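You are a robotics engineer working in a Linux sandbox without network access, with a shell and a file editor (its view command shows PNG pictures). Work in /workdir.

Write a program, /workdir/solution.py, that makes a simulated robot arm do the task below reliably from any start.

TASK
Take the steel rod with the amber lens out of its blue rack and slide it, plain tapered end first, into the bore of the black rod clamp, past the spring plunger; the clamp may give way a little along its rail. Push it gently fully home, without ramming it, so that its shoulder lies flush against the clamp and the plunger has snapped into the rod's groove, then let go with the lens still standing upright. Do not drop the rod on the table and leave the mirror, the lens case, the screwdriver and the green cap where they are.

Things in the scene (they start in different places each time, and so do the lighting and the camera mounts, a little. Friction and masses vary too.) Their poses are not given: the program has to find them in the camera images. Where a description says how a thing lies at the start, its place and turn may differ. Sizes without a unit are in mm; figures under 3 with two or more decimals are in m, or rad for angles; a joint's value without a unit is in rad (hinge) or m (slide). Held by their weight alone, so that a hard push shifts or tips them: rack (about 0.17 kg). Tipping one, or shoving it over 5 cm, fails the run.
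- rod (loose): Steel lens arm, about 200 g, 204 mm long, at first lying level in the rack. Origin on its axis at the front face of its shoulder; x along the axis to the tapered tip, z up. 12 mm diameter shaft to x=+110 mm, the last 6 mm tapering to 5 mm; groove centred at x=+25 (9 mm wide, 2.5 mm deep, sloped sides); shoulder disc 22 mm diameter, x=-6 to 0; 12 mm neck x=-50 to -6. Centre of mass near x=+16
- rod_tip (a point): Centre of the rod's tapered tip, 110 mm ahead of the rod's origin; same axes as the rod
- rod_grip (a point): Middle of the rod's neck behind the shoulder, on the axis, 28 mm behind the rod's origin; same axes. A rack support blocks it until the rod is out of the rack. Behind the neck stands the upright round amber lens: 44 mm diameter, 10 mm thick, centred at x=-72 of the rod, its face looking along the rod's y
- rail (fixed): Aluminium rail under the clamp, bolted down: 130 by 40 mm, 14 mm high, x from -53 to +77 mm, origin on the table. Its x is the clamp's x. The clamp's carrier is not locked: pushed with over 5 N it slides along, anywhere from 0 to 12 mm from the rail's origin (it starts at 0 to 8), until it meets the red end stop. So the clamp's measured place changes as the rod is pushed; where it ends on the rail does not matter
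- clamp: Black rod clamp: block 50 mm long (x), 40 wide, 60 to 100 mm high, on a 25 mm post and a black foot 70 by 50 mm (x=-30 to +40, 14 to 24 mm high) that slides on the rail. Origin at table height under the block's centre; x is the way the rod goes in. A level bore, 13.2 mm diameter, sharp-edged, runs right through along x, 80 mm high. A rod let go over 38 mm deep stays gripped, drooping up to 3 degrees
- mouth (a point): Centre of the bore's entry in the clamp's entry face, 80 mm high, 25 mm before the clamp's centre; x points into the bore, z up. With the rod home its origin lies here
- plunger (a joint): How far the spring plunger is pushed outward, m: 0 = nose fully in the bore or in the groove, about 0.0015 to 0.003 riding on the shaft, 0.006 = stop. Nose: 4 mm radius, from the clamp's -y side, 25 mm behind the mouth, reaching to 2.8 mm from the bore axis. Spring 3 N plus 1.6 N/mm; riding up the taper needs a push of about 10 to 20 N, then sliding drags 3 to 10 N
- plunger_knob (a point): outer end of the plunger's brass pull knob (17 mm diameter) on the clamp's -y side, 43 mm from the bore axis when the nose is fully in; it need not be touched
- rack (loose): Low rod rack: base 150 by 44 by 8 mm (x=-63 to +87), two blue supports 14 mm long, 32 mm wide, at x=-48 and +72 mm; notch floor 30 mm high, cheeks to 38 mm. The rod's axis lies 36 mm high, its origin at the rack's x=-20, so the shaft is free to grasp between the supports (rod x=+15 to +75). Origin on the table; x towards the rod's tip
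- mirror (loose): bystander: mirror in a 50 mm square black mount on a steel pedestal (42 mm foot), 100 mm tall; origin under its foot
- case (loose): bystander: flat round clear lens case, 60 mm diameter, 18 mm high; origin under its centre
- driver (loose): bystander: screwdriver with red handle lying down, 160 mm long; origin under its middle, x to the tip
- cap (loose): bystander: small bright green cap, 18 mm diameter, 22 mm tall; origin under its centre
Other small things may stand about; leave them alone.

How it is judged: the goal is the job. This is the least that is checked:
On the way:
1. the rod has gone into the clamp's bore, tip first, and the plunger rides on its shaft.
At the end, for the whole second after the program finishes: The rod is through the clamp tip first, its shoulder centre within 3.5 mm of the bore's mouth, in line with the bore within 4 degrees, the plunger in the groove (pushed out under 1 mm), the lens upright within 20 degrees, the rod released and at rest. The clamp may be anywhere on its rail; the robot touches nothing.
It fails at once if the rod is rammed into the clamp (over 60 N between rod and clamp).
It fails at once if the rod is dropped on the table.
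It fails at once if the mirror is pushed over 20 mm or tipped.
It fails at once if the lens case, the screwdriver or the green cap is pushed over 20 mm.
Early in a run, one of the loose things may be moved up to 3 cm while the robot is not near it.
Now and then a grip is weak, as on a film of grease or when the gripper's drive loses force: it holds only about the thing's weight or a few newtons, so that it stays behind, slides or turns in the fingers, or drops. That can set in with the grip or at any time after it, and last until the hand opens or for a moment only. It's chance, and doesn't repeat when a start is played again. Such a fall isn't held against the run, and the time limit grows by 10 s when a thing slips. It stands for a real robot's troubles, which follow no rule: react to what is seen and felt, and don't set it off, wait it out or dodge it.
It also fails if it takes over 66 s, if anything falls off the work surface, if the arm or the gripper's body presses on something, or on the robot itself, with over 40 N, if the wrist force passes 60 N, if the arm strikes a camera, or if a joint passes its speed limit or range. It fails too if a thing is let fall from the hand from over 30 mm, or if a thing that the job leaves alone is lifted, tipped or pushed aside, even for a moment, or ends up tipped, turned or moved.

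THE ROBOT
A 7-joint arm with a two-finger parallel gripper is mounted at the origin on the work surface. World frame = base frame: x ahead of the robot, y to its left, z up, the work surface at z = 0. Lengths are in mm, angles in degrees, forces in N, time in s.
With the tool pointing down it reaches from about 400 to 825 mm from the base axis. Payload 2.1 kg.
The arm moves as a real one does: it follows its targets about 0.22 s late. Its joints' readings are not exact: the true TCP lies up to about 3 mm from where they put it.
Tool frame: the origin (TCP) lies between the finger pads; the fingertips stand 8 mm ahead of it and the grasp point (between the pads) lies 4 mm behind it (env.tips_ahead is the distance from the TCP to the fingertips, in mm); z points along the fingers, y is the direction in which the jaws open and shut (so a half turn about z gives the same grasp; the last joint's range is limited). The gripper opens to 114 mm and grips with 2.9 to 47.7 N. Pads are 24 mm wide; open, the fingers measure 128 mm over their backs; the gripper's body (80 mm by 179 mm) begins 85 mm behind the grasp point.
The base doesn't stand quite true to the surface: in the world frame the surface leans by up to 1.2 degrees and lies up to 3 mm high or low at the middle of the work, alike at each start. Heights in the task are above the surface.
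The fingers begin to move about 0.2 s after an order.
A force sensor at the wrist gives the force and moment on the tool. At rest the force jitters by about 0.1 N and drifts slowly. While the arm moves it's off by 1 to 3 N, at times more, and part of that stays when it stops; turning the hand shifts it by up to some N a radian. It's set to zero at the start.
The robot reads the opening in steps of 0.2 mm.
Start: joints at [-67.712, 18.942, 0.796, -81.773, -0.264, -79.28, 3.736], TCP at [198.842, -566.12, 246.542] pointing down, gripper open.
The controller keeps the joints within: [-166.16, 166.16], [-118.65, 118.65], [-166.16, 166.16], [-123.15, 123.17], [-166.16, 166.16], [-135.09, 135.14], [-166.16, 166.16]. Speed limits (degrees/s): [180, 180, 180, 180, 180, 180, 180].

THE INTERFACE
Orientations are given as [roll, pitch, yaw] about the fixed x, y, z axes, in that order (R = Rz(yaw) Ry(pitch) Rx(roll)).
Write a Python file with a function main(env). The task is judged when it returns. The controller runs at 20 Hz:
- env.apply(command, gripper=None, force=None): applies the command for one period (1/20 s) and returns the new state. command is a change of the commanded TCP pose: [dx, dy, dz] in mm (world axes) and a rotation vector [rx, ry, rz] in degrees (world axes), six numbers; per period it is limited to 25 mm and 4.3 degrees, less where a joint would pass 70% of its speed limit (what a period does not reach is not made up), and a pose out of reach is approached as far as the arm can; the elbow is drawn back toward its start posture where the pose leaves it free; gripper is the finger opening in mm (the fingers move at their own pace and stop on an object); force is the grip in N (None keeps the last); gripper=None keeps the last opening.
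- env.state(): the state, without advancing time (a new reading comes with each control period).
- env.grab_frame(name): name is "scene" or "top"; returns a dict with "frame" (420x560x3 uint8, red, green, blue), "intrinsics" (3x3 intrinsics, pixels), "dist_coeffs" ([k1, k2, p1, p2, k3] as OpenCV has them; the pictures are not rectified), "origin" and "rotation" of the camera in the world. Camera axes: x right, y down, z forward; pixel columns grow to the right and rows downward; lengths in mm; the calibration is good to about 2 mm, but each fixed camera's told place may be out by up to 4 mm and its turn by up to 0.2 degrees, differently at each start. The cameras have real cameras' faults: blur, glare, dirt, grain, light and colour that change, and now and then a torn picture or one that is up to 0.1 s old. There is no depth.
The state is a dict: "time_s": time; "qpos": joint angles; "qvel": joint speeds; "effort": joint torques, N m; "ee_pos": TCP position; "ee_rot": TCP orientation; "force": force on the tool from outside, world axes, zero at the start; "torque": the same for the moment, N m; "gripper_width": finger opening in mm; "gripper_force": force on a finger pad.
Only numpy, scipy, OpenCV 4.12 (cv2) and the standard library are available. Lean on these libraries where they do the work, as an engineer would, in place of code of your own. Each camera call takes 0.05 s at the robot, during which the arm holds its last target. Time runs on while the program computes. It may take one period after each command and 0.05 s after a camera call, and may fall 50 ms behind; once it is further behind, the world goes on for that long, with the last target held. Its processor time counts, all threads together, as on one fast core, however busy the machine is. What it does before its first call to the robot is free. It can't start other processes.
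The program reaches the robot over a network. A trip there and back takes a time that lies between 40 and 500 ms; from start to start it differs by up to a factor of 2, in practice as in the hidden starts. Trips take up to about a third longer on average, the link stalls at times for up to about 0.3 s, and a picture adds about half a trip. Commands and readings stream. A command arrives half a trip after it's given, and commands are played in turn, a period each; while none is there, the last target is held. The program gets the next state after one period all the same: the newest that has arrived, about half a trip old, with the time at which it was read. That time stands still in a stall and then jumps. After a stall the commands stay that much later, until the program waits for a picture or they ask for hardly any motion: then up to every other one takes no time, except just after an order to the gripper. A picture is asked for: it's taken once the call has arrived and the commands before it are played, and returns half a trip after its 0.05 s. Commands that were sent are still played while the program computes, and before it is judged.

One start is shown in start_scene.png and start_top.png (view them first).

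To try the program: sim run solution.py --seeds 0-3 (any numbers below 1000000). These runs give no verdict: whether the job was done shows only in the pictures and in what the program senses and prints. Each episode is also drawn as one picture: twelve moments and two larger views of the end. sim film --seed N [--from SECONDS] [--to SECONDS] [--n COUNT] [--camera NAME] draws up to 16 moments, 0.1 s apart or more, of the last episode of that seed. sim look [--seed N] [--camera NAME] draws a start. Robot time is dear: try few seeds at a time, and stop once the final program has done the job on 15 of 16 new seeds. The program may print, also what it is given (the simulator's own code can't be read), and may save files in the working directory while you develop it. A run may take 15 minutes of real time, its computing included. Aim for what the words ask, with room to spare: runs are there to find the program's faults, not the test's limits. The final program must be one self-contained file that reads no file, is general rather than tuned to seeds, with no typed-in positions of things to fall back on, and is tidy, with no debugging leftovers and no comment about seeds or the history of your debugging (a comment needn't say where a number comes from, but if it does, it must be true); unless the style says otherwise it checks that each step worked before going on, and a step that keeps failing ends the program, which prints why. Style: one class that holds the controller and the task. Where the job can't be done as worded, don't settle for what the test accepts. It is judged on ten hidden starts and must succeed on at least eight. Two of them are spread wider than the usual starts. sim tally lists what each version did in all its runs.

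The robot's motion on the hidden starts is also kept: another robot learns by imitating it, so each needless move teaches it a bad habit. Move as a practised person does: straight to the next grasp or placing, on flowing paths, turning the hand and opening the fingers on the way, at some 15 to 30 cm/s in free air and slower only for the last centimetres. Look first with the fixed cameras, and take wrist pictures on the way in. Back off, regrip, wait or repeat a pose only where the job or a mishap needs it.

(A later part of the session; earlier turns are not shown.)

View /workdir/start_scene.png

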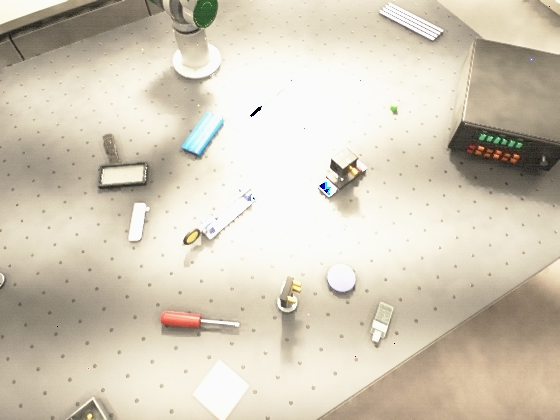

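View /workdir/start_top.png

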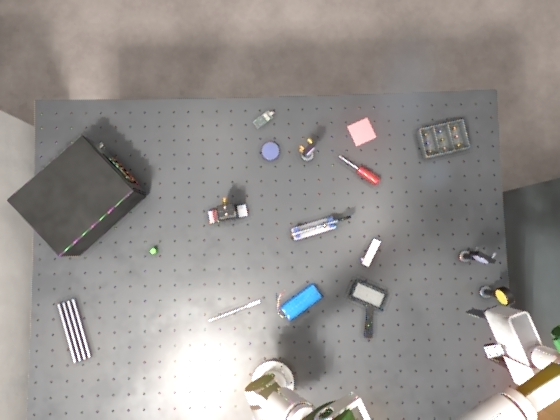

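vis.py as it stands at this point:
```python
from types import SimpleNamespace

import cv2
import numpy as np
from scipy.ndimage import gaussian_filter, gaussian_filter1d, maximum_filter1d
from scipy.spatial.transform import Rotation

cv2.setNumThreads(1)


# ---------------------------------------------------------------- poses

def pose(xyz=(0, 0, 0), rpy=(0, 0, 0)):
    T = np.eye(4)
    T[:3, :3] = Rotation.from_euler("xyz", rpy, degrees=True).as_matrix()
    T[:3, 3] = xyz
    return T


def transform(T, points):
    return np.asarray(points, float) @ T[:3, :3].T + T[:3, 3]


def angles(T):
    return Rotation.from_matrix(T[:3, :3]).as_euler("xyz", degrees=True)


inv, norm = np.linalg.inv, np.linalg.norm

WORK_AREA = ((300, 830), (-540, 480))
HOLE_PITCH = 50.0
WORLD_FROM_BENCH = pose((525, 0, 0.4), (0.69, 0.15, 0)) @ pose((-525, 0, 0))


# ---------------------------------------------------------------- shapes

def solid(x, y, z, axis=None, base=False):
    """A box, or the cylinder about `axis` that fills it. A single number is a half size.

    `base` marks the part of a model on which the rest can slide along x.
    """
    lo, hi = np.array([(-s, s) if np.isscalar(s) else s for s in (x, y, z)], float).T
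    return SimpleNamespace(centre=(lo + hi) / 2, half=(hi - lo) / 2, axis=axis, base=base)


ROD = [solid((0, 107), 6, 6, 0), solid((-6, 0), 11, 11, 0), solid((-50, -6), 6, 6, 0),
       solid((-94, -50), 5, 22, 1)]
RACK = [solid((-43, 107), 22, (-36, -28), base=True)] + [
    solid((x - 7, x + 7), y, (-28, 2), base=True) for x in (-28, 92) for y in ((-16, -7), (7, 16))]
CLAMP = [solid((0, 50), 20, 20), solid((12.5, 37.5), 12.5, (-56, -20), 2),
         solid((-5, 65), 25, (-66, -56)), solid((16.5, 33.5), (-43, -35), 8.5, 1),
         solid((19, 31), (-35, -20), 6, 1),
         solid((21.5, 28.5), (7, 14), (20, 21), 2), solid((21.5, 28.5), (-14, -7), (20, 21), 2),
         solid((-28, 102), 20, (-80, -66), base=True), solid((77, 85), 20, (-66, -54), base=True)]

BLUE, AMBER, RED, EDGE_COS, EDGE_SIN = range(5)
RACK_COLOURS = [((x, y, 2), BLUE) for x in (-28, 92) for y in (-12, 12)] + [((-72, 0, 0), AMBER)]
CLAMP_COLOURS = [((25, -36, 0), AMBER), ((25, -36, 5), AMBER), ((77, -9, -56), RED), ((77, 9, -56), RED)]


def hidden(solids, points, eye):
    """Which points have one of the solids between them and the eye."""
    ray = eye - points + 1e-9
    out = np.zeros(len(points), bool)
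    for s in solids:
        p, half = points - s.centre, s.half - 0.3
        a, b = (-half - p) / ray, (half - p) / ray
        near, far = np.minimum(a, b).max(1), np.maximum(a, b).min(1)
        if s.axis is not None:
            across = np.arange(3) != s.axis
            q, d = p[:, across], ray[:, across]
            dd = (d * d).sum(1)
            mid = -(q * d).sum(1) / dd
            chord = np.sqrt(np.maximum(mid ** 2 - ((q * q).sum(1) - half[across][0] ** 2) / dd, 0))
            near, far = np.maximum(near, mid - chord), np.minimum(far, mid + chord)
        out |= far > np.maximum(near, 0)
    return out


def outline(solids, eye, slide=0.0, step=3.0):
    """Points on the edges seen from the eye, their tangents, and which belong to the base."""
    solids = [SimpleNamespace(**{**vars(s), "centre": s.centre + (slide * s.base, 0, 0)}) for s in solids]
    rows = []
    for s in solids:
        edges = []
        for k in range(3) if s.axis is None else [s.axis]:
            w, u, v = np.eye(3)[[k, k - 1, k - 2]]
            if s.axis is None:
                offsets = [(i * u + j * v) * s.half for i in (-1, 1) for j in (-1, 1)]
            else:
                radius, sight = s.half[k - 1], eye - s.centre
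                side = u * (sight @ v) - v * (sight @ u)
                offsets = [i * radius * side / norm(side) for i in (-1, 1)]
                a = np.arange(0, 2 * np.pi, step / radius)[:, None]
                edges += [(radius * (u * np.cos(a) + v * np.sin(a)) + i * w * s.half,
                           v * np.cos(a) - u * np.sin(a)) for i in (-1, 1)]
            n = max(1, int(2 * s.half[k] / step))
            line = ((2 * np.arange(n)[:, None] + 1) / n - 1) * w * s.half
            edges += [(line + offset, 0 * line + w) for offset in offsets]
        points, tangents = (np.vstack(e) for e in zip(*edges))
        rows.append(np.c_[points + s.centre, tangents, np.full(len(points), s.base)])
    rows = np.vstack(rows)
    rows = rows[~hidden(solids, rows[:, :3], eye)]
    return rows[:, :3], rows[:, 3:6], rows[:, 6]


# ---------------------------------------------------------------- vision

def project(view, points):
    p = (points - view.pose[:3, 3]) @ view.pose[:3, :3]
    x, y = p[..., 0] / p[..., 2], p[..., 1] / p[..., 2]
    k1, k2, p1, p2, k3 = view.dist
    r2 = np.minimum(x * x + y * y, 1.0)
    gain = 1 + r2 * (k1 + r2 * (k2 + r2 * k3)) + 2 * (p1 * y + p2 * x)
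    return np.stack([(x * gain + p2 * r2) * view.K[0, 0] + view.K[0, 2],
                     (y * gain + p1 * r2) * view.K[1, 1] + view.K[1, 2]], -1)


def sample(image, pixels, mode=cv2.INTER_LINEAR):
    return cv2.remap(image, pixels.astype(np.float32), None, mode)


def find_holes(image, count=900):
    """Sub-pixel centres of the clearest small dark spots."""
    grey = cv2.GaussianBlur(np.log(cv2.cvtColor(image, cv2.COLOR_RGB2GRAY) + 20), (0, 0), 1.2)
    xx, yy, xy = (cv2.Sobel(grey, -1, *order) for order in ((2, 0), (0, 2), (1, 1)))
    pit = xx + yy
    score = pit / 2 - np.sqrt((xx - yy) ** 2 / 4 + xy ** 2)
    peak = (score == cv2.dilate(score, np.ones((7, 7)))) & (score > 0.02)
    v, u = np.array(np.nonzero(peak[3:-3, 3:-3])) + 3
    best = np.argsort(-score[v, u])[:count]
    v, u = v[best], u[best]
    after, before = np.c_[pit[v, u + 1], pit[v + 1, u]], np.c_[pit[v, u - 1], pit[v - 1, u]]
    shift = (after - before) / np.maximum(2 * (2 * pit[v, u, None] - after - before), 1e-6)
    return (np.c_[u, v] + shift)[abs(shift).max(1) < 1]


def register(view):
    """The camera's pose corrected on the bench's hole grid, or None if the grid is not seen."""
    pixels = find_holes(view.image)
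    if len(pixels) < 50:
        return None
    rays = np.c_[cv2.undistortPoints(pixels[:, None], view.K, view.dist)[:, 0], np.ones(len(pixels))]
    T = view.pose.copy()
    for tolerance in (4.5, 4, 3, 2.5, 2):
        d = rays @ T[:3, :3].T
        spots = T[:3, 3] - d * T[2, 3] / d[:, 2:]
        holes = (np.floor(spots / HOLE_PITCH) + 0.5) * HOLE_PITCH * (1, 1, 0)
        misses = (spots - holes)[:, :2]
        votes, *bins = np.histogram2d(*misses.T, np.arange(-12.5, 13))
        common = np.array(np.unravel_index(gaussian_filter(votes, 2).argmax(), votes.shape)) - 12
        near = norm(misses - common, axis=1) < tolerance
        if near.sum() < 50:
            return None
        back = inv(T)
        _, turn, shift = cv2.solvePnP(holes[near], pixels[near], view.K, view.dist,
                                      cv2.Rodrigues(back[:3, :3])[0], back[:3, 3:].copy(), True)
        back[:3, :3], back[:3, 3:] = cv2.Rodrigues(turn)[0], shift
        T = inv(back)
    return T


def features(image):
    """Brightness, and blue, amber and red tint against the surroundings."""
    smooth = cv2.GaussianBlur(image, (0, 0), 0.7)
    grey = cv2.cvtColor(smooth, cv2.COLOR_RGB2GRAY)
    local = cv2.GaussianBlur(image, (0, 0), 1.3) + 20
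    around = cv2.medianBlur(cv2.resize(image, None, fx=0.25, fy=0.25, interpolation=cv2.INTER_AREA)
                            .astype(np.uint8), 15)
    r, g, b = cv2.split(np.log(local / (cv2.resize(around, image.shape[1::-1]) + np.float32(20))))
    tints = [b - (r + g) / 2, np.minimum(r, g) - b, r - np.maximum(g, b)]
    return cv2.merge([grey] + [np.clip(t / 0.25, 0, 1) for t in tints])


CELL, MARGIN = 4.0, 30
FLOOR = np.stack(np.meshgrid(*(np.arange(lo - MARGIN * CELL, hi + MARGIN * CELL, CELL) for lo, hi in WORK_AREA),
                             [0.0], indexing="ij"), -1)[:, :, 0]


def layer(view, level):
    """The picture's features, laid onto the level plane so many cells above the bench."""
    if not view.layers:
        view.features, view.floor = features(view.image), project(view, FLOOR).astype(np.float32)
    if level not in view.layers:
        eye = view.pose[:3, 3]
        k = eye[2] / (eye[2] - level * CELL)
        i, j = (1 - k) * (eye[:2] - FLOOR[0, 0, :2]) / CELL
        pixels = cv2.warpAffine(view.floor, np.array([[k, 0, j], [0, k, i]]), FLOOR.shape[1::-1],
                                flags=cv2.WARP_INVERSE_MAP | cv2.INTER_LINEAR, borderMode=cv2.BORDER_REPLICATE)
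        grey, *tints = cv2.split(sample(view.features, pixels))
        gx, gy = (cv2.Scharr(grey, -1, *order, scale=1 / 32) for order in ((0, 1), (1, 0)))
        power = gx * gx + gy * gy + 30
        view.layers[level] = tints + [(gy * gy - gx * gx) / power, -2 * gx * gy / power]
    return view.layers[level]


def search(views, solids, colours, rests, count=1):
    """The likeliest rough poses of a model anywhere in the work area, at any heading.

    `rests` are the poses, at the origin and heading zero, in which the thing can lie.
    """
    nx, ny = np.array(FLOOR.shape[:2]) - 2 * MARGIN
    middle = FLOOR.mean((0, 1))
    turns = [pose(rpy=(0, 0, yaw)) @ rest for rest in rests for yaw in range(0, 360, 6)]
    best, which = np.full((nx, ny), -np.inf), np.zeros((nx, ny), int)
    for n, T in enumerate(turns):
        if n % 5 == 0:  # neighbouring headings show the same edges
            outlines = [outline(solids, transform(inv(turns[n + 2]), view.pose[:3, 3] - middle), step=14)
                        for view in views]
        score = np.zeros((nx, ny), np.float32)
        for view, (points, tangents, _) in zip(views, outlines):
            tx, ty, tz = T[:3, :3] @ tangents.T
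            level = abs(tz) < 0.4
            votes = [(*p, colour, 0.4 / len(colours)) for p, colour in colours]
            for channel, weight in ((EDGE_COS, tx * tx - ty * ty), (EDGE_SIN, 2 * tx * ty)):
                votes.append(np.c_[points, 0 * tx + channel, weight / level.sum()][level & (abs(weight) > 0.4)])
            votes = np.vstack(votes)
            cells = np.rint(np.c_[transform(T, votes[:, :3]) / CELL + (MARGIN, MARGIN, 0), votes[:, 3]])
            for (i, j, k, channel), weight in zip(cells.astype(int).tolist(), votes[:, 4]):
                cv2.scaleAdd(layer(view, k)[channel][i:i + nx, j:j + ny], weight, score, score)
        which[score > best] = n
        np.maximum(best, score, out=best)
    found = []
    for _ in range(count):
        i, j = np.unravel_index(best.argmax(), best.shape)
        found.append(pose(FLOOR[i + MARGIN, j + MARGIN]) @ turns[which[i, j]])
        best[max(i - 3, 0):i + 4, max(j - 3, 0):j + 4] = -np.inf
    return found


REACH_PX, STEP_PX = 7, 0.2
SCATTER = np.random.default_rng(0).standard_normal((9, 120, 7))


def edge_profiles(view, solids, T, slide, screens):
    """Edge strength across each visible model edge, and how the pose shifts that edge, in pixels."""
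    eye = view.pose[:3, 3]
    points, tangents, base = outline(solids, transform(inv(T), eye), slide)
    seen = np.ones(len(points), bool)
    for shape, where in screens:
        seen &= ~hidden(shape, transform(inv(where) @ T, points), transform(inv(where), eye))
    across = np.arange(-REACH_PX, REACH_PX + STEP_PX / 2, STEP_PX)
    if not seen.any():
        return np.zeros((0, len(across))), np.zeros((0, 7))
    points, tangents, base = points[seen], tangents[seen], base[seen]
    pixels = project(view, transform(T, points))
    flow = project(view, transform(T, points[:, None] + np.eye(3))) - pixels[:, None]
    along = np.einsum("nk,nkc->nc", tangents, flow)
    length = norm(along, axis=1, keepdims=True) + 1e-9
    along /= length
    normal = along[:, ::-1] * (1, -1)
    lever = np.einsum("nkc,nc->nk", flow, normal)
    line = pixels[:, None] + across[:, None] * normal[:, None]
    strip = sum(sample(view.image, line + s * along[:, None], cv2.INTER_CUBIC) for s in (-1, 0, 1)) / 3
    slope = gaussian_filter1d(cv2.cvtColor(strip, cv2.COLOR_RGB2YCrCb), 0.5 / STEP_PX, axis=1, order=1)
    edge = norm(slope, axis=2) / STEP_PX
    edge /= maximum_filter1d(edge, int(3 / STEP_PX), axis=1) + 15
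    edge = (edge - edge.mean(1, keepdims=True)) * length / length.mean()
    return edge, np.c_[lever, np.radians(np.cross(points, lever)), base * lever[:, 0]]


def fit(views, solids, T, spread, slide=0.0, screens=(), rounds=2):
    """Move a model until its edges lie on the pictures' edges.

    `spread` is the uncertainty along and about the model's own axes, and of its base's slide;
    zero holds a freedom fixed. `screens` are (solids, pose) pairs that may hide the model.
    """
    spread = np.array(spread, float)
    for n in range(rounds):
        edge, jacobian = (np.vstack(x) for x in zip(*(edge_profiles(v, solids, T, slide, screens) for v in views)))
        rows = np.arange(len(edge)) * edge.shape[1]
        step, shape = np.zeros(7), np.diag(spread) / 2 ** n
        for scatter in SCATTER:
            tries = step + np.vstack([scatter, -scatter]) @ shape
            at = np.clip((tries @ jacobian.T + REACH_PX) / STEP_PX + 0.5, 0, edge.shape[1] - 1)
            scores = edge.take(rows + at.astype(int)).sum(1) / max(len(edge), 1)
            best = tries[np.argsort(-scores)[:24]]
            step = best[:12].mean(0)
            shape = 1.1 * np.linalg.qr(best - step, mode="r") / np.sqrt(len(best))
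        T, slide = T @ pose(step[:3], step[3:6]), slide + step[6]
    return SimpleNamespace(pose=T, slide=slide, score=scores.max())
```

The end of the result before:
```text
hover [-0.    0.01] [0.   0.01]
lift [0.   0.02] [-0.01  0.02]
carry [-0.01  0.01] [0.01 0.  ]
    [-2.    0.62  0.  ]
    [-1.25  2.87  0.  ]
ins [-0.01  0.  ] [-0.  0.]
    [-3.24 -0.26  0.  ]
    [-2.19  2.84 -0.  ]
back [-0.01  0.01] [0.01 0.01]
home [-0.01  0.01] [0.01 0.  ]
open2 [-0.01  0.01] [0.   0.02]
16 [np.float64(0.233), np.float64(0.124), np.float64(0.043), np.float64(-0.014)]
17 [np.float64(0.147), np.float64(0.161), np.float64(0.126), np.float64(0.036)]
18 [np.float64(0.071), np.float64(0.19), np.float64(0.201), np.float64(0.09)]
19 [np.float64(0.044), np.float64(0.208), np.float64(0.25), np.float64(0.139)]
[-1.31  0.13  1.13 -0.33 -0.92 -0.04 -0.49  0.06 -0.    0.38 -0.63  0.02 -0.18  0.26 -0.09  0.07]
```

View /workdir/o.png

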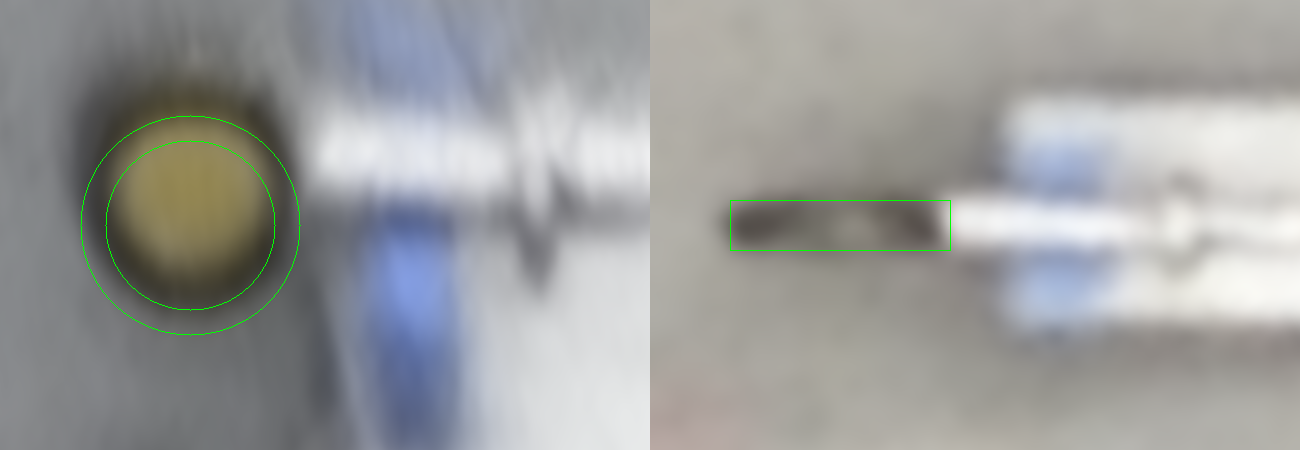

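```bash
cd /workdir; python3 - <<'E'
s=open('vis.py').read()
s=s.replace('''def solid(x, y, z, axis=None, base=False):''','''def solid(x, y, z, axis=None, base=False, rounded=False):''')
s=s.replace('''can slide along x.
''','''can slide along x.
    A `rounded` cylinder shows its rims only where they are its silhouette.
''').replace("axis=axis, base=base)","axis=axis, base=base, rounded=rounded)")
s=s.replace('''ROD = [solid((0, 107), 6, 6, 0), solid((-6, 0), 11, 11, 0), solid((-50, -6), 6, 6, 0),
       solid((-94, -50), 5, 22, 1)]''','''LENS = [solid((-94, -50), 3, 22, 1, rounded=True), solid((-88, -56), 3, 16, 1)]
ROD = [solid((0, 107), 6, 6, 0), solid((-6, 0), 11, 11, 0), solid((-50, -6), 6, 6, 0)] + LENS''')
s=s.replace('''
BLUE, AMBER, RED,''','''HAND = [solid(14, 24, (-89, 9)), solid(40, 92, (-180, -86)), solid(45, 45, (-450, -180), 2)]

BLUE, AMBER, RED,''')
s=s.replace('''                edges += [(radius * (u * np.cos(a) + v * np.sin(a)) + i * w * s.half,
                           v * np.cos(a) - u * np.sin(a)) for i in (-1, 1)]
''','''                spokes, around = u * np.cos(a) + v * np.sin(a), v * np.cos(a) - u * np.sin(a)
                for i in (-1, 1):
                    shown = ((spokes @ sight) * i * sight[k] < 0) | (not s.rounded)
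                    edges.append((radius * spokes[shown] + i * w * s.half, around[shown]))
''')
s=s.replace("def edge_profiles(view, solids, T, slide, screens):","def edge_profiles(view, solids, T, slide, screens, pivot):").replace("np.cross(points, lever)","np.cross(points - pivot, lever)")
s=s.replace("screens=(), rounds=2):","screens=(), pivot=0.0, rounds=2):").replace("    spread = np.array(spread, float)\n","    spread, pivot = np.array(spread, float), np.array([pivot, 0, 0])\n")
s=s.replace('''        edge, jacobian = (np.vstack(x) for x in zip(*(edge_profiles(v, solids, T, slide, screens) for v in views)))
''','''        profiles = [edge_profiles(view, solids, T, slide, screens, pivot) for view in views]
        edge, jacobian = (np.vstack(part) for part in zip(*profiles))
''').replace("T @ pose(step[:3], step[3:6]), slide","T @ pose(step[:3] + pivot, step[3:6]) @ pose(-pivot), slide")
s=s.replace('''zero holds a freedom fixed. `screens` are (solids, pose) pairs that may hide the model.''','''zero holds a freedom fixed. The model turns about the point `pivot` on its x axis.
    `screens` are (solids, pose) pairs that may hide it.''')
s=s.replace('''RACK_COLOURS = [((x, y, 2), BLUE) for x in (-28, 92) for y in (-12, 12)] + [((-72, 0, 0), AMBER)]''','''ROD_COLOURS = [((-72, 0, 0), AMBER)]
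RACK_COLOURS = [((x, y, 2), BLUE) for x in (-28, 92) for y in (-12, 12)] + ROD_COLOURS''')
open('vis.py','w').write(s)
E
cat > ctl.py <<'E'


# ---------------------------------------------------------------- the job

PERIOD = 0.05
GRIP_N = 45
OPEN_MM = 38
TIP_X, LENS_X, SHAFT_X, NECK_X = 110, -72, 20, -26  # along the rod; the shaft is held where it balances
PAD_HALF, GRASP_BEHIND = 12, 4
RACK_Z, BORE_Z, CARRY_Z = 36, 80, 132  # heights of the rod's axis; carried, the lens clears mirror and clamp
RAIL_TRAVEL = 12
SAFE_DEPTH = 42  # the bore holds a rod that is in this far
SEEN = 0.11  # least edge score of a thing that is really there
MISHAPS = 4  # per step


class RodInserter:
    """Controller and task. Poses are in the bench frame; each step returns the step to take next."""

    def __init__(self, env):
        self.env = env
        self.state = env.state()
        self.target = pose(-START_READING_ERROR) @ self.hand()
        self.cameras = {}
        self.mishaps = Counter()
        self.rack = self.rod = self.mouth = None  # the rack's pose is that of the rod lying in it
        self.travel = None  # how far the clamp can still give way
        self.down = None  # the hand's turn against a level, upright rod
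        self.grip = None  # the hand's pose in the rod's frame
        self.tare = np.zeros(3)

    def run(self):
        step = self.survey
        try:
            while step:
                step = step()
        except RuntimeError as error:
            print("Giving up:", error)

    def mishap(self, step, why):
        self.mishaps[step] += 1
        if self.mishaps[step] > MISHAPS:
            raise RuntimeError(f"{step} keeps failing: {why}")
        print(f"{self.state['time_s']:.1f} s, {step}: {why}")

    # ---- arm and gripper

    def hand(self):
        return inv(WORLD_FROM_BENCH) @ pose(self.state["ee_pos"], self.state["ee_rot"])

    def held_rod(self):
        return self.hand() @ inv(self.grip)

    def force(self):
        return self.state["force"] @ WORLD_FROM_BENCH[:3, :3] - self.tare

    def empty(self):
        return self.state["gripper_width"] < 6

    def command(self, target, opening=None):
        change = difference(self.target, target).reshape(2, 3) @ WORLD_FROM_BENCH[:3, :3].T
        self.state = self.env.apply(change.ravel(), opening, None if opening is None else GRIP_N)
        self.target = target

    def move(self, *goals, opening=None, speed=200, stop=lambda: False):
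        """Run through the goals on one path with rounded corners; False if `stop` cut it short."""
        start = self.target
        legs = np.array([difference(a, b) for a, b in zip((start,) + goals, goals)])
        length, turn = norm(legs[:, :3], axis=1), norm(legs[:, 3:], axis=1)
        lasts = np.max([length / speed, np.sqrt(length / 170), turn / 45, np.sqrt(turn / 50)], axis=0) + PERIOD
        begins = np.r_[0, np.cumsum(lasts[:-1] - 0.55 * np.minimum(lasts[:-1], lasts[1:]))]
        for t in np.arange(0, begins[-1] + lasts[-1], PERIOD) + PERIOD:
            target = start
            for leg, phase in zip(legs, np.clip((t - begins) / lasts, 0, 1)):
                target = displaced(target, leg * (1 - np.cos(np.pi * phase)) / 2)
            self.command(target, opening)
            opening = None
            if stop():
                return False
        return True

    def wait(self, done, seconds):
        for _ in range(round(seconds / PERIOD)):
            if done():
                break
            self.command(self.target)
        return done()

    def arrive(self, within=2.0):
        """Let the arm catch up, and make up for any motion that its limits have cut off."""
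        if not self.wait(lambda: norm(difference(self.target, self.hand())) < within, 0.9):
            if norm(difference(self.target, self.hand())) > 5:
                goal, self.target = self.target, self.hand()
                self.move(goal)
                self.wait(lambda: norm(difference(goal, self.hand())) < within, 0.5)

    def close(self):
        """Shut the fingers; True if they stop on something as thick as the rod."""
        self.command(self.target, 0)
        self.wait(lambda: self.state["gripper_width"] < OPEN_MM - 8, 1.0)
        self.tare = self.tare + self.force()
        self.wait(lambda: self.state["gripper_force"] > 0.8 * GRIP_N or self.empty(), 0.7)
        return 9 < self.state["gripper_width"] < 14

    def release(self):
        """Take the push off the arm, which would otherwise spring forward, and open the fingers."""
        axis = self.mouth[:3, 0]
        lead = np.clip(difference(self.hand(), self.target)[:3] @ axis, 0, 45)
        for _ in range(3):
            self.command(pose(-axis * lead / 3) @ self.target)
        self.command(self.target, OPEN_MM)
        if not self.wait(lambda: self.state["gripper_width"] > 15, 2.0):
            raise RuntimeError("the fingers do not open")

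    def grasp_pose(self, rod, x, tilt=0.0):
        """The hand across the rod at `x`, tilted about the rod from above, its tips clear of the bench."""
        centre = transform(rod, (x, 0, 0))
        sink = min(GRASP_BEHIND, centre[2] - self.env.tips_ahead - 3)
        return pose(centre, (tilt, *angles(rod)[1:])) @ pose((0, 0, -sink)) @ self.down

    def choose_hand_turn(self):
        """Of the two ways to hold the rod, take the nearer one that the last joint can carry through."""
        def cost(flip):
            stations = [self.hand(), self.rod @ flip, self.mouth @ flip]
            turns = wrap(np.diff([angles(T)[2] for T in stations]))
            swings = np.diff([bearing(T) for T in stations])
            joint = self.state["qpos"][6] + np.cumsum(swings - turns)
            return abs(turns[0]) + 50 * max(abs(joint).max() - 162, 0)
        self.down = min((pose(rpy=(180, 0, yaw)) for yaw in (0, 180)), key=cost)

    def push(self, speed, done, aim=(0, 0), limit=np.inf):
        """Slide the rod along the bore, slower as it resists, yielding sideways, until `done`.

        `speed` and `done` are given the shoulder's place along the bore, `done` also the resistance
        and whether the rod stands still. Returns False if the rod jams or is lost.
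        """
        start = inv(self.mouth) @ self.target @ inv(self.grip)
        place, turn, aim = start[:3, 3], angles(start), np.array(aim, float)
        trail = {}
        for _ in range(round(7 / PERIOD)):
            now = self.state["time_s"]
            if now < max(trail, default=-1) + 1e-6:  # never push on for long without fresh readings
                self.wait(lambda: self.state["time_s"] > now, 1.0)
                now = self.state["time_s"]
            force = self.force() @ self.mouth[:3, :3]
            x = trail[now] = (inv(self.mouth) @ self.held_rod())[0, 3]
            earlier = [past for t, past in trail.items() if t < now - 0.14]
            if self.empty() or norm(force) > 32:
                return False
            if done(x, -force[0], bool(earlier) and x - earlier[-1] < 0.5):
                return True
            place[0] = min(place[0] + PERIOD * speed(x) * np.clip(1 + force[0] / 28, 0.1, 1), limit)
            aim += np.clip(0.03 * force[1:], -0.25, 0.25)
            place[1:] += 0.3 * (aim - place[1:])
            turn[1:] *= 0.7
            self.command(self.mouth @ pose(place, turn) @ self.grip)
        return False

    # ---- looking

    def look(self, names=("scene", "top")):
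        views = []
        for name in names:
            shot = self.env.grab_frame(name)
            view = SimpleNamespace(image=shot["frame"].astype(np.float32), layers={},
                                   K=np.array(shot["intrinsics"], float), dist=np.array(shot["dist_coeffs"], float),
                                   pose=inv(WORLD_FROM_BENCH) @ pose(shot["origin"], shot["rotation"]))
            if self.cameras.get(name) is None:
                self.cameras[name] = register(view)
            if self.cameras[name] is not None:
                view.pose = self.cameras[name]
            views.append(view)
        self.state = self.env.state()
        return views

    def see_rod(self, views, guesses, spread, pivot=0.0):
        """The rod's pose, fitted from the best of the guesses, or None if no lens is seen there."""
        screens = [(HAND, self.hand()), (CLAMP[:1], self.mouth)]
        fits = [fit(views, ROD, T, spread, screens=screens, pivot=pivot, rounds=1) for T in guesses]
        for found in fits:
            found.lens = fit(views, LENS, found.pose, (1, 1, 1, 0, 0, 0, 0), screens=screens, rounds=1).score
        best = max(fits, key=lambda found: found.score + found.lens)
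        self.note("see", len(guesses), best.score, best.lens)
        if min(best.score, best.lens) < SEEN:
            return None
        return fit(views, ROD, best.pose, np.divide(spread, 2), screens=screens, pivot=pivot, rounds=1).pose

    def see_clamp_shift(self, views):
        """Follow the clamp along its rail."""
        seen = fit(views, [part for part in CLAMP if not part.base], self.mouth @ pose((self.travel / 2, 0, 0)),
                   (4, 0, 0, 0, 0, 0, 0), screens=[(HAND, self.hand())], rounds=1)
        shift = np.clip((inv(self.mouth) @ seen.pose)[0, 3], self.travel - RAIL_TRAVEL, self.travel)
        self.note("clamp", shift, self.travel, seen.score)
        if seen.score > SEEN:
            self.mouth, self.travel = self.mouth @ pose((shift, 0, 0)), self.travel - shift

    def see_rod_in_bore(self, expected):
        """Measure clamp and rod; the shoulder's place along the bore, or None if the rod is not in line."""
        views = self.look()
        self.see_clamp_shift(views[:1])
        x, roll = (inv(self.mouth) @ expected)[0, 3], angles(expected)[0]
        tries = [[(x, roll)], [(s, roll) for s in range(-100, 1, 7)], [(x, r) for r in range(0, 180, 20)]]
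        for guesses in tries:
            rod = self.see_rod(views, [self.mouth @ pose((s, 0, -1), (r, -1, 0)) for s, r in guesses],
                               (3, 0.7, 1.5, 6, 1, 0, 0))
            if rod is not None:
                x, _, z = transform(inv(self.mouth) @ rod, (LENS_X, 0, 0))
                play = 1.6 / np.clip(x - LENS_X + TIP_X - 6, 12, 50)
                droop = np.degrees(np.clip(z / x, 0, play))
                self.rod = self.mouth @ pose(rpy=(wrap(2 * angles(rod)[0]) / 2, -droop, 0)) @ pose((x - LENS_X, 0, 0))
                self.note("inbore", x - LENS_X, (inv(self.mouth) @ expected)[0, 3], _, z, angles(self.rod)[0])
                return x - LENS_X
        return None

    def see_slip(self):
        """Check how the rod sits in the fingers; if it has moved, correct the grip and return True."""
        views, expected = self.look(), self.held_rod()
        x, roll = self.grip[0, 3], angles(expected)[0]
        spread = (3, 1, 1.5, 5, 1.5, 0.5, 0)
        rod = self.see_rod(views, [expected], spread, x)
        if rod is None:
            pads = expected @ pose((x, 0, 0), (-roll, 0, 0))
            rod = self.see_rod(views, [pads @ pose(rpy=(roll, pitch, 0)) @ pose((-held, 0, 0))
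                                       for pitch in range(-36, 37, 6) for held in range(14, 80, 9)
                                       if abs(pitch) < 7 or abs(held - x) < 12], spread, x)
        if rod is None:
            return None
        moved = transform(inv(self.hand()) @ rod, (LENS_X, 0, 0))
        before = transform(inv(self.grip), (LENS_X, 0, 0))
        self.note("slip", *(moved - before))
        if abs(moved[0] - before[0]) < 5 and abs(moved[2] - before[2]) < 7:
            return False
        centre = transform(inv(self.grip), (x, 0, 0))
        a, b = (before - centre)[::2], (moved - centre)[::2]
        swing = pose(centre, (0, np.degrees(np.arctan2(*b) - np.arctan2(*a)), 0)) @ pose(-centre)
        self.grip = inv(swing @ inv(self.grip) @ pose((norm(a) - norm(b), 0, 0)))
        return True

    # ---- steps

    def survey(self):
        views = self.look()
        rack, clamp = find_rack(views), find_clamp(views)
        self.note("survey", rack.score, clamp.score, clamp.slide)
        if min(rack.score, clamp.score) < SEEN:
            self.mishap("survey", "the rack or the clamp is not seen")
            return self.survey
        self.rack = self.rod = rack.pose
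        self.mouth, self.travel = clamp.pose, RAIL_TRAVEL + clamp.slide
        self.choose_hand_turn()
        return self.approach

    def approach(self):
        """Bring the hand over the rack, and see that the rack is still there."""
        self.move(pose((0, 0, 85)) @ self.grasp_pose(self.rod, SHAFT_X), opening=OPEN_MM)
        views = self.look(["scene"])
        screens = [(HAND, self.hand())]
        rack = fit(views, ROD + RACK, self.rack, (2, 2, 0, 0, 0, 1, 0), screens=screens, rounds=1)
        self.note("hover", rack.score, *difference(self.rack, rack.pose))
        if rack.score > SEEN and norm(difference(self.rack, rack.pose)) < 2.5:
            return self.pick
        rack = find_rack(views, screens)
        shift = norm(difference(self.rack, rack.pose))
        if rack.score < SEEN or shift > 70:
            self.mishap("approach", "the rack is not seen under the hand")
            self.stand_aside()
            return self.survey
        if shift < 2.5:
            return self.pick
        self.mishap("approach", "the rack has been moved")
        self.rack = self.rod = rack.pose
        return self.approach

    def pick(self):
        grasp = self.grasp_pose(self.rod, SHAFT_X)
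        self.tare = self.tare + self.force()
        if self.move(grasp, speed=120, stop=lambda: norm(self.force()) > 10):
            self.arrive(within=9)
            if self.close():
                self.grip = inv(self.rod) @ grasp
                return self.carry
        self.mishap("pick", "the fingers did not close on the shaft")
        self.release()
        self.move(pose((0, 0, 85)) @ grasp)
        return self.recover

    def standoff(self, aim=(0, 0)):
        """The hand's pose with the rod's tip just before the mouth and the jaws level."""
        jaws = self.grip[:3, 1] * self.down[1, 1]
        return self.mouth @ pose((-TIP_X - 12, *aim), (-np.degrees(np.arctan2(jaws[2], jaws[1])), 0, 0)) @ self.grip

    def carry(self):
        lifted = pose((0, 0, CARRY_Z - self.rod[2, 3])) @ self.target
        above = pose((0, 0, CARRY_Z - BORE_Z) - 12 * self.mouth[:3, 0]) @ self.standoff()
        self.move(lifted, above, self.standoff(), stop=self.empty)
        return self.enter

    def enter(self):
        """Feed the shaft through the bore and past the plunger, as far as the fingers allow."""
        if not self.empty():
            self.arrive(within=3)
        if self.empty():
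            self.mishap("carry", "the rod has slipped out of the fingers")
            return self.recover
        slipped = self.see_slip()
        if slipped is None:
            self.mishap("carry", "the rod is not seen in the fingers")
            return self.enter
        aim = (0, (0, -5, 5, -10, 10)[self.mishaps["entry"]])
        if slipped:
            self.mishap("carry", "the rod has moved in the fingers")
            self.move(self.standoff(aim))
            return self.enter
        self.tare = self.tare + self.force()
        lean = max(-self.target[:3, 2] @ self.mouth[:3, 0], 0)
        goal = -(self.grip[0, 3] + PAD_HALF + 10 + 35 * lean)
        face = self.travel - TIP_X + 5
        self.push(lambda x: 40 if x < 4 - TIP_X else 60,
                  lambda x, push, still: x > goal - 9 or (x < face and push > 10), aim, goal)
        return self.let_go

    def let_go(self):
        """Open the fingers only once the rod is seen to be in the bore."""
        x = self.see_rod_in_bore(self.held_rod())
        if x is None or x + TIP_X < 20:
            if not self.empty():
                self.mishap("entry", "the tip has not gone into the bore")
                self.move(self.standoff(), speed=80)
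            return self.enter
        self.release()
        if x + TIP_X > SAFE_DEPTH:
            self.rod = self.rod @ pose(((inv(self.rod) @ self.held_rod())[0, 3] * 0, 0, 0))
            return self.seat
        self.mishap("feed", "the rod has stopped at the plunger")
        return self.feed

    def regrip(self, x, tilt=0.0):
        grasp = self.grasp_pose(self.rod, x, tilt)
        self.move(grasp)
        self.grip = inv(self.rod) @ grasp
        self.arrive(within=9)
        if self.close():
            return True
        self.mishap("regrip", "the fingers did not close on the rod")
        self.withdraw()
        return False

    def withdraw(self):
        self.release()
        self.move(self.target @ pose((0, 0, -80)))

    def feed(self):
        """Take a fresh hold of a rod that has stopped short, and push it past the plunger."""
        if not self.regrip(SHAFT_X):
            return self.inspect
        goal = -(SHAFT_X + PAD_HALF + 10)
        self.push(lambda x: 50, lambda x, push, still: x > goal - 9, limit=goal)
        return self.let_go

    def twist(self):
        """The hand's tilts before and after a turn that stands the lens up, as far as the reach allows."""
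        roll = angles(self.rod)[0]
        if abs(roll) < 8:
            return 0.0, 0.0
        neck = transform(self.rod, (NECK_X, 0, 0))[:2]
        room = np.degrees(np.arcsin(np.clip((np.array([415, 800]) - norm(neck)) / 400, -0.5, 0.5)))
        low, high = sorted(room * -np.sign(self.mouth[:2, 1] @ neck))
        before = np.clip(roll, low, high)
        return before, np.clip(before - roll, low, high)

    def seat(self):
        """Take the rod by its neck and push until shoulder, clamp and end stop are all in touch."""
        before, after = self.twist()
        if not self.regrip(NECK_X, before):
            return self.inspect
        if before != after:
            self.rod = self.rod @ pose(rpy=(after - before, 0, 0))
            self.move(self.rod @ self.grip)
            self.arrive(within=4)
            if abs(angles(self.rod)[0]) >= 8:
                self.release()
                return self.seat
            self.tare = self.tare + self.force()
        self.push(lambda x: 55 if x < -16 else 28,
                  lambda x, push, still: (x > self.travel - 4 and push > 10 and still) or x > self.travel + 11)
        self.rod = self.held_rod()
        self.note("seat", (inv(self.mouth) @ self.rod)[0, 3], self.travel)
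        self.withdraw()
        return self.inspect

    def inspect(self):
        x = self.see_rod_in_bore(self.rod)
        if x is None:
            self.mishap("seat", "the rod is not seen in the clamp")
            return self.recover
        roll = abs(angles(self.rod)[0])
        report = f"shoulder {max(-x, 0):.1f} mm from the clamp, lens {roll:.0f} degrees from upright"
        if x > -2.5 and roll < 14:
            print("The rod is home:", report)
            return None
        self.mishap("seat", report)
        return self.seat

    def stand_aside(self):
        """Swing the arm out of the cameras' way."""
        self.move(pose((0, 0, max(130 - self.target[2, 3], 0))) @ self.target,
                  pose((0, 0, 220 - self.target[2, 3]), (0, 0, min(28, 42 - bearing(self.target)))) @ self.target,
                  opening=OPEN_MM)

    def recover(self):
        """Find a rod that has left the fingers, in the rack or wherever it fell, and go for it again."""
        self.command(self.target, OPEN_MM)
        self.arrive()
        rod = self.see_rod(self.look(["scene"]), [self.rack], (3, 1.5, 0, 8, 0, 1, 0))
        if rod is None:
            self.stand_aside()
            views = self.look()
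            rough = [T @ pose(rpy=(roll, 0, 0)) for T in search(views, ROD, ROD_COLOURS, ROD_RESTS, 4)
                     for roll in (0, 45, 90, 135)]
            rod = self.see_rod(views, rough, (3, 3, 3, 12, 3, 3, 0))
        if rod is None:
            self.mishap("recovery", "the rod is nowhere to be seen")
            return self.recover
        self.rod = rod
        if norm(transform(inv(self.mouth) @ rod, (TIP_X, 0, 0))[1:]) < 10:
            return self.inspect
        self.choose_hand_turn()
        grasp = self.grasp_pose(rod, SHAFT_X)
        if norm(difference(self.target, grasp)[:2]) > 8:
            self.move(pose((0, 0, 115 - grasp[2, 3])) @ grasp)
        return self.pick

    def note(self, *a):
        pass


def main(env):
    RodInserter(env).run()
E
python3 - <<'E'
s=open('/workdir/vis.py').read()
s=s.replace("from types import","from collections import Counter\nfrom types import")
s=s.replace('''inv, norm =''','''def wrap(degrees):
    return (degrees + 180) % 360 - 180


def bearing(T):
    return np.degrees(np.arctan2(T[1, 3], T[0, 3]))


def difference(A, B):
    """The shift and the rotation vector that take pose A to pose B."""
    return np.r_[B[:3, 3] - A[:3, 3], Rotation.from_matrix(B[:3, :3] @ A[:3, :3].T).as_rotvec(degrees=True)]


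def displaced(T, change):
    moved = pose(T[:3, 3] + change[:3])
    moved[:3, :3] = Rotation.from_rotvec(change[3:], degrees=True).as_matrix() @ T[:3, :3]
    return moved


inv, norm =''')
s=s.replace('''pose((-525, 0, 0))
''','''pose((-525, 0, 0))
START_READING_ERROR = np.array([2.3, 2.0, -1.9])
''')
s+='''

def find_rack(views, screens=()):
    rough, = search(views, ROD + RACK, RACK_COLOURS, [pose((0, 0, 36))])
    return fit(views, ROD + RACK, rough, (3, 3, 0, 0, 0, 3, 0), screens=screens)


def find_clamp(views):
    rough, = search(views, CLAMP, CLAMP_COLOURS, [pose((0, 0, 80))])
    return fit(views, CLAMP, rough, (3, 3, 0, 0, 0, 3, 3), slide=-4.0)
'''
s=s.replace('''

def hidden(''','''
# How a fallen rod can lie: on the bench with the lens aslant or on edge, or with an end on something low.
ROD_RESTS = [pose((0, 0, z), (roll, pitch, 0)) for z, roll, pitch in
             ((11, 68, 3), (11, -68, 3), (16, 0, 5), (38, 0, 0), (38, 90, 0), (24, 90, -12), (28, 90, 12))]


def hidden(''')
open('/workdir/vis.py','w').write(s)
E
cat > dev.py <<'E'

import pickle,traceback
class Dev(RodInserter):
    def __init__(s,env):
        s.L=[];s.FR=[];s.tag='';super().__init__(env)
    def note(s,n,*a): print('  %.1f'%s.state['time_s'],n,' '.join('%.2f'%x for x in a))
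    def command(s,T,o=None):
        super().command(T,o);s.L.append((s.tag,s.state,T))
    def look(s,names=("scene","top")):
        V=super().look(names);s.FR.append((s.tag,s.state,[dict(image=v.image.astype('u1'),K=v.K,dist=v.dist,pose=v.pose) for v in V],s.mouth,s.grip,s.rod));return V
    def hook(s,name): pass
    def run(s):
        step=s.survey;T=[]
        try:
            while step:
                s.tag=step.__name__;T.append('%s %.1f'%(s.tag,s.state['time_s']));step=(s.hook(s.tag) or step)()
                if s.tag=='survey': s.M0=s.mouth
        except Exception: print(traceback.format_exc())
        finally:
            n='data/r_%d.pkl'%(s.FR[0][2][0]['pose'][0,3]*100)
            print(n,' '.join(T));pickle.dump((s.L,s.FR,s.M0),open(n,'wb'))
def main(env): Dev(env).run()
E
cat > pl.py <<'E'
from vis import *
import pickle,sys
L,FR,M=pickle.load(open('data/r_%s.pkl'%sys.argv[1],'rb'));W=WORLD_FROM_BENCH@M
a,b,k=map(float,sys.argv[2:5])
f=lambda a,w=6,p=1:' '.join('%*.*f'%(w,p,x) for x in a)
for i,(tag,s,T) in enumerate(L):
    if i%k or not a<s['time_s']<b: continue
    X=inv(W)@pose(s['ee_pos'],s['ee_rot']);C=inv(M)@T
    print('%-7s%5.2f'%(tag[:6],s['time_s']),f(C[:3,3],4),'|',f(X[:3,3],4),'|',f(s['force']@W[:3,:3],4),'|',f([s['gripper_width'],s['gripper_force']],4))
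E
cat vis.py ctl.py dev.py > e.py; sim run e.py --seeds 0-2
```

```text
seed 0: ran (21.96 s, 1.12 s of it while the program computed)
  peaks (forces smoothed over 0.04 s; joint_speed as a share of its limit): {'wrist_N': 31.32, 'joint_speed': 0.25}
  printed:
      0.2 survey 0.22 0.21 -8.03
      4.4 hover 0.22 -0.27 -0.21 0.00 0.00 0.00 0.11
      8.5 see 1.00 0.32 0.41
      8.5 slip 1.73 1.77 -0.11
      10.5 clamp 0.53 3.97 0.19
      10.5 see 1.00 0.25 0.36
      10.5 inbore -49.08 -49.57 -0.33 0.85 -1.37
      19.1 seat -0.82 3.43
      20.6 clamp 3.43 3.43 0.20
      20.6 see 1.00 0.25 0.30
      20.6 inbore 0.66 -4.25 -2.02 -0.23 5.10
    The rod is home: shoulder 0.0 mm from the clamp, lens 5 degrees from upright
    data/r_98803.pkl survey 0.0 approach 0.2 pick 4.4 carry 5.8 enter 7.9 let_go 10.3 seat 11.0 inspect 20.3
seed 1: ran (34.31 s, 1.64 s of it while the program computed)
  peaks (forces smoothed over 0.04 s; joint_speed as a share of its limit): {'wrist_N': 12.81, 'joint_speed': 0.44}
  printed:
      0.4 survey 0.23 0.26 -3.21
      4.7 hover 0.23 -0.74 -0.29 0.00 0.00 0.00 1.26
      8.2 see 1.00 0.26 0.32
      8.2 slip -1.86 2.26 2.21
      10.3 clamp 2.42 8.79 0.14
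      10.3 see 1.00 0.28 0.40
      10.3 inbore -46.31 -52.27 2.36 -4.58 -4.06
      14.1 seat 14.24 6.37
      15.2 clamp 6.37 6.37 0.17
      15.2 see 1.00 0.11 0.15
      15.2 inbore -1.13 7.87 -0.29 0.22 37.09
    15.2 s, seat: shoulder 1.1 mm from the clamp, lens 37 degrees from upright
      18.5 seat -1.26 0.00
      20.0 clamp 0.00 0.00 0.17
      20.0 see 1.00 0.09 0.14
      20.0 see 15.00 0.10 0.13
      20.0 see 9.00 0.27 0.36
      20.0 inbore -1.52 -1.26 -1.33 -1.73 78.10
    20.0 s, seat: shoulder 1.5 mm from the clamp, lens 78 degrees from upright
      27.0 seat -1.29 0.00
      28.5 clamp 0.00 0.00 0.17
      28.5 see 1.00 0.21 0.32
      28.5 inbore 0.47 -1.29 0.76 -3.37 17.18
    28.5 s, seat: shoulder 0.0 mm from the clamp, lens 17 degrees from upright
      31.4 seat 0.43 0.00
      32.9 clamp 0.00 0.00 0.17
      32.9 see 1.00 0.25 0.38
      32.9 inbore -0.92 0.43 -0.57 0.04 -0.44
    The rod is home: shoulder 0.9 mm from the clamp, lens 0 degrees from upright
    data/r_97130.pkl survey 0.0 approach 0.4 pick 4.7 carry 6.1 enter 7.7 let_go 10.1 seat 10.8 inspect 15.0 seat 15.2 inspect 19.7 seat 20.0 seat 23.7 inspect 28.3 seat 28.5 inspect 32.7
seed 2: ran (21.63 s, 1.28 s of it while the program computed)
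  peaks (forces smoothed over 0.04 s; joint_speed as a share of its limit): {'wrist_N': 32.29, 'joint_speed': 0.34}
  printed:
      0.2 survey 0.19 0.26 -4.93
      4.6 hover 0.21 -0.83 -0.15 0.00 0.00 0.00 1.08
      8.3 see 1.00 0.30 0.36
      8.3 slip 1.07 1.55 -0.78
      10.3 clamp -0.31 7.07 0.20
      10.3 see 1.00 0.23 0.34
      10.3 inbore -47.82 -49.78 1.19 -0.65 -0.52
      18.8 seat 1.30 7.38
      20.3 clamp 7.38 7.38 0.23
      20.3 see 1.00 0.23 0.26
      20.3 inbore -0.65 -6.08 -1.24 -0.79 2.60
    The rod is home: shoulder 0.6 mm from the clamp, lens 3 degrees from upright
    data/r_96493.pkl survey 0.0 approach 0.2 pick 4.6 carry 6.0 enter 7.8 let_go 10.1 seat 10.8 inspect 20.0
seed 0 drawn, picture: /workdir/pics/film_20_0.png
seed 1 drawn, picture: /workdir/pics/film_20_1.png
seed 2 drawn, picture: /workdir/pics/film_20_2.png
3 run
```

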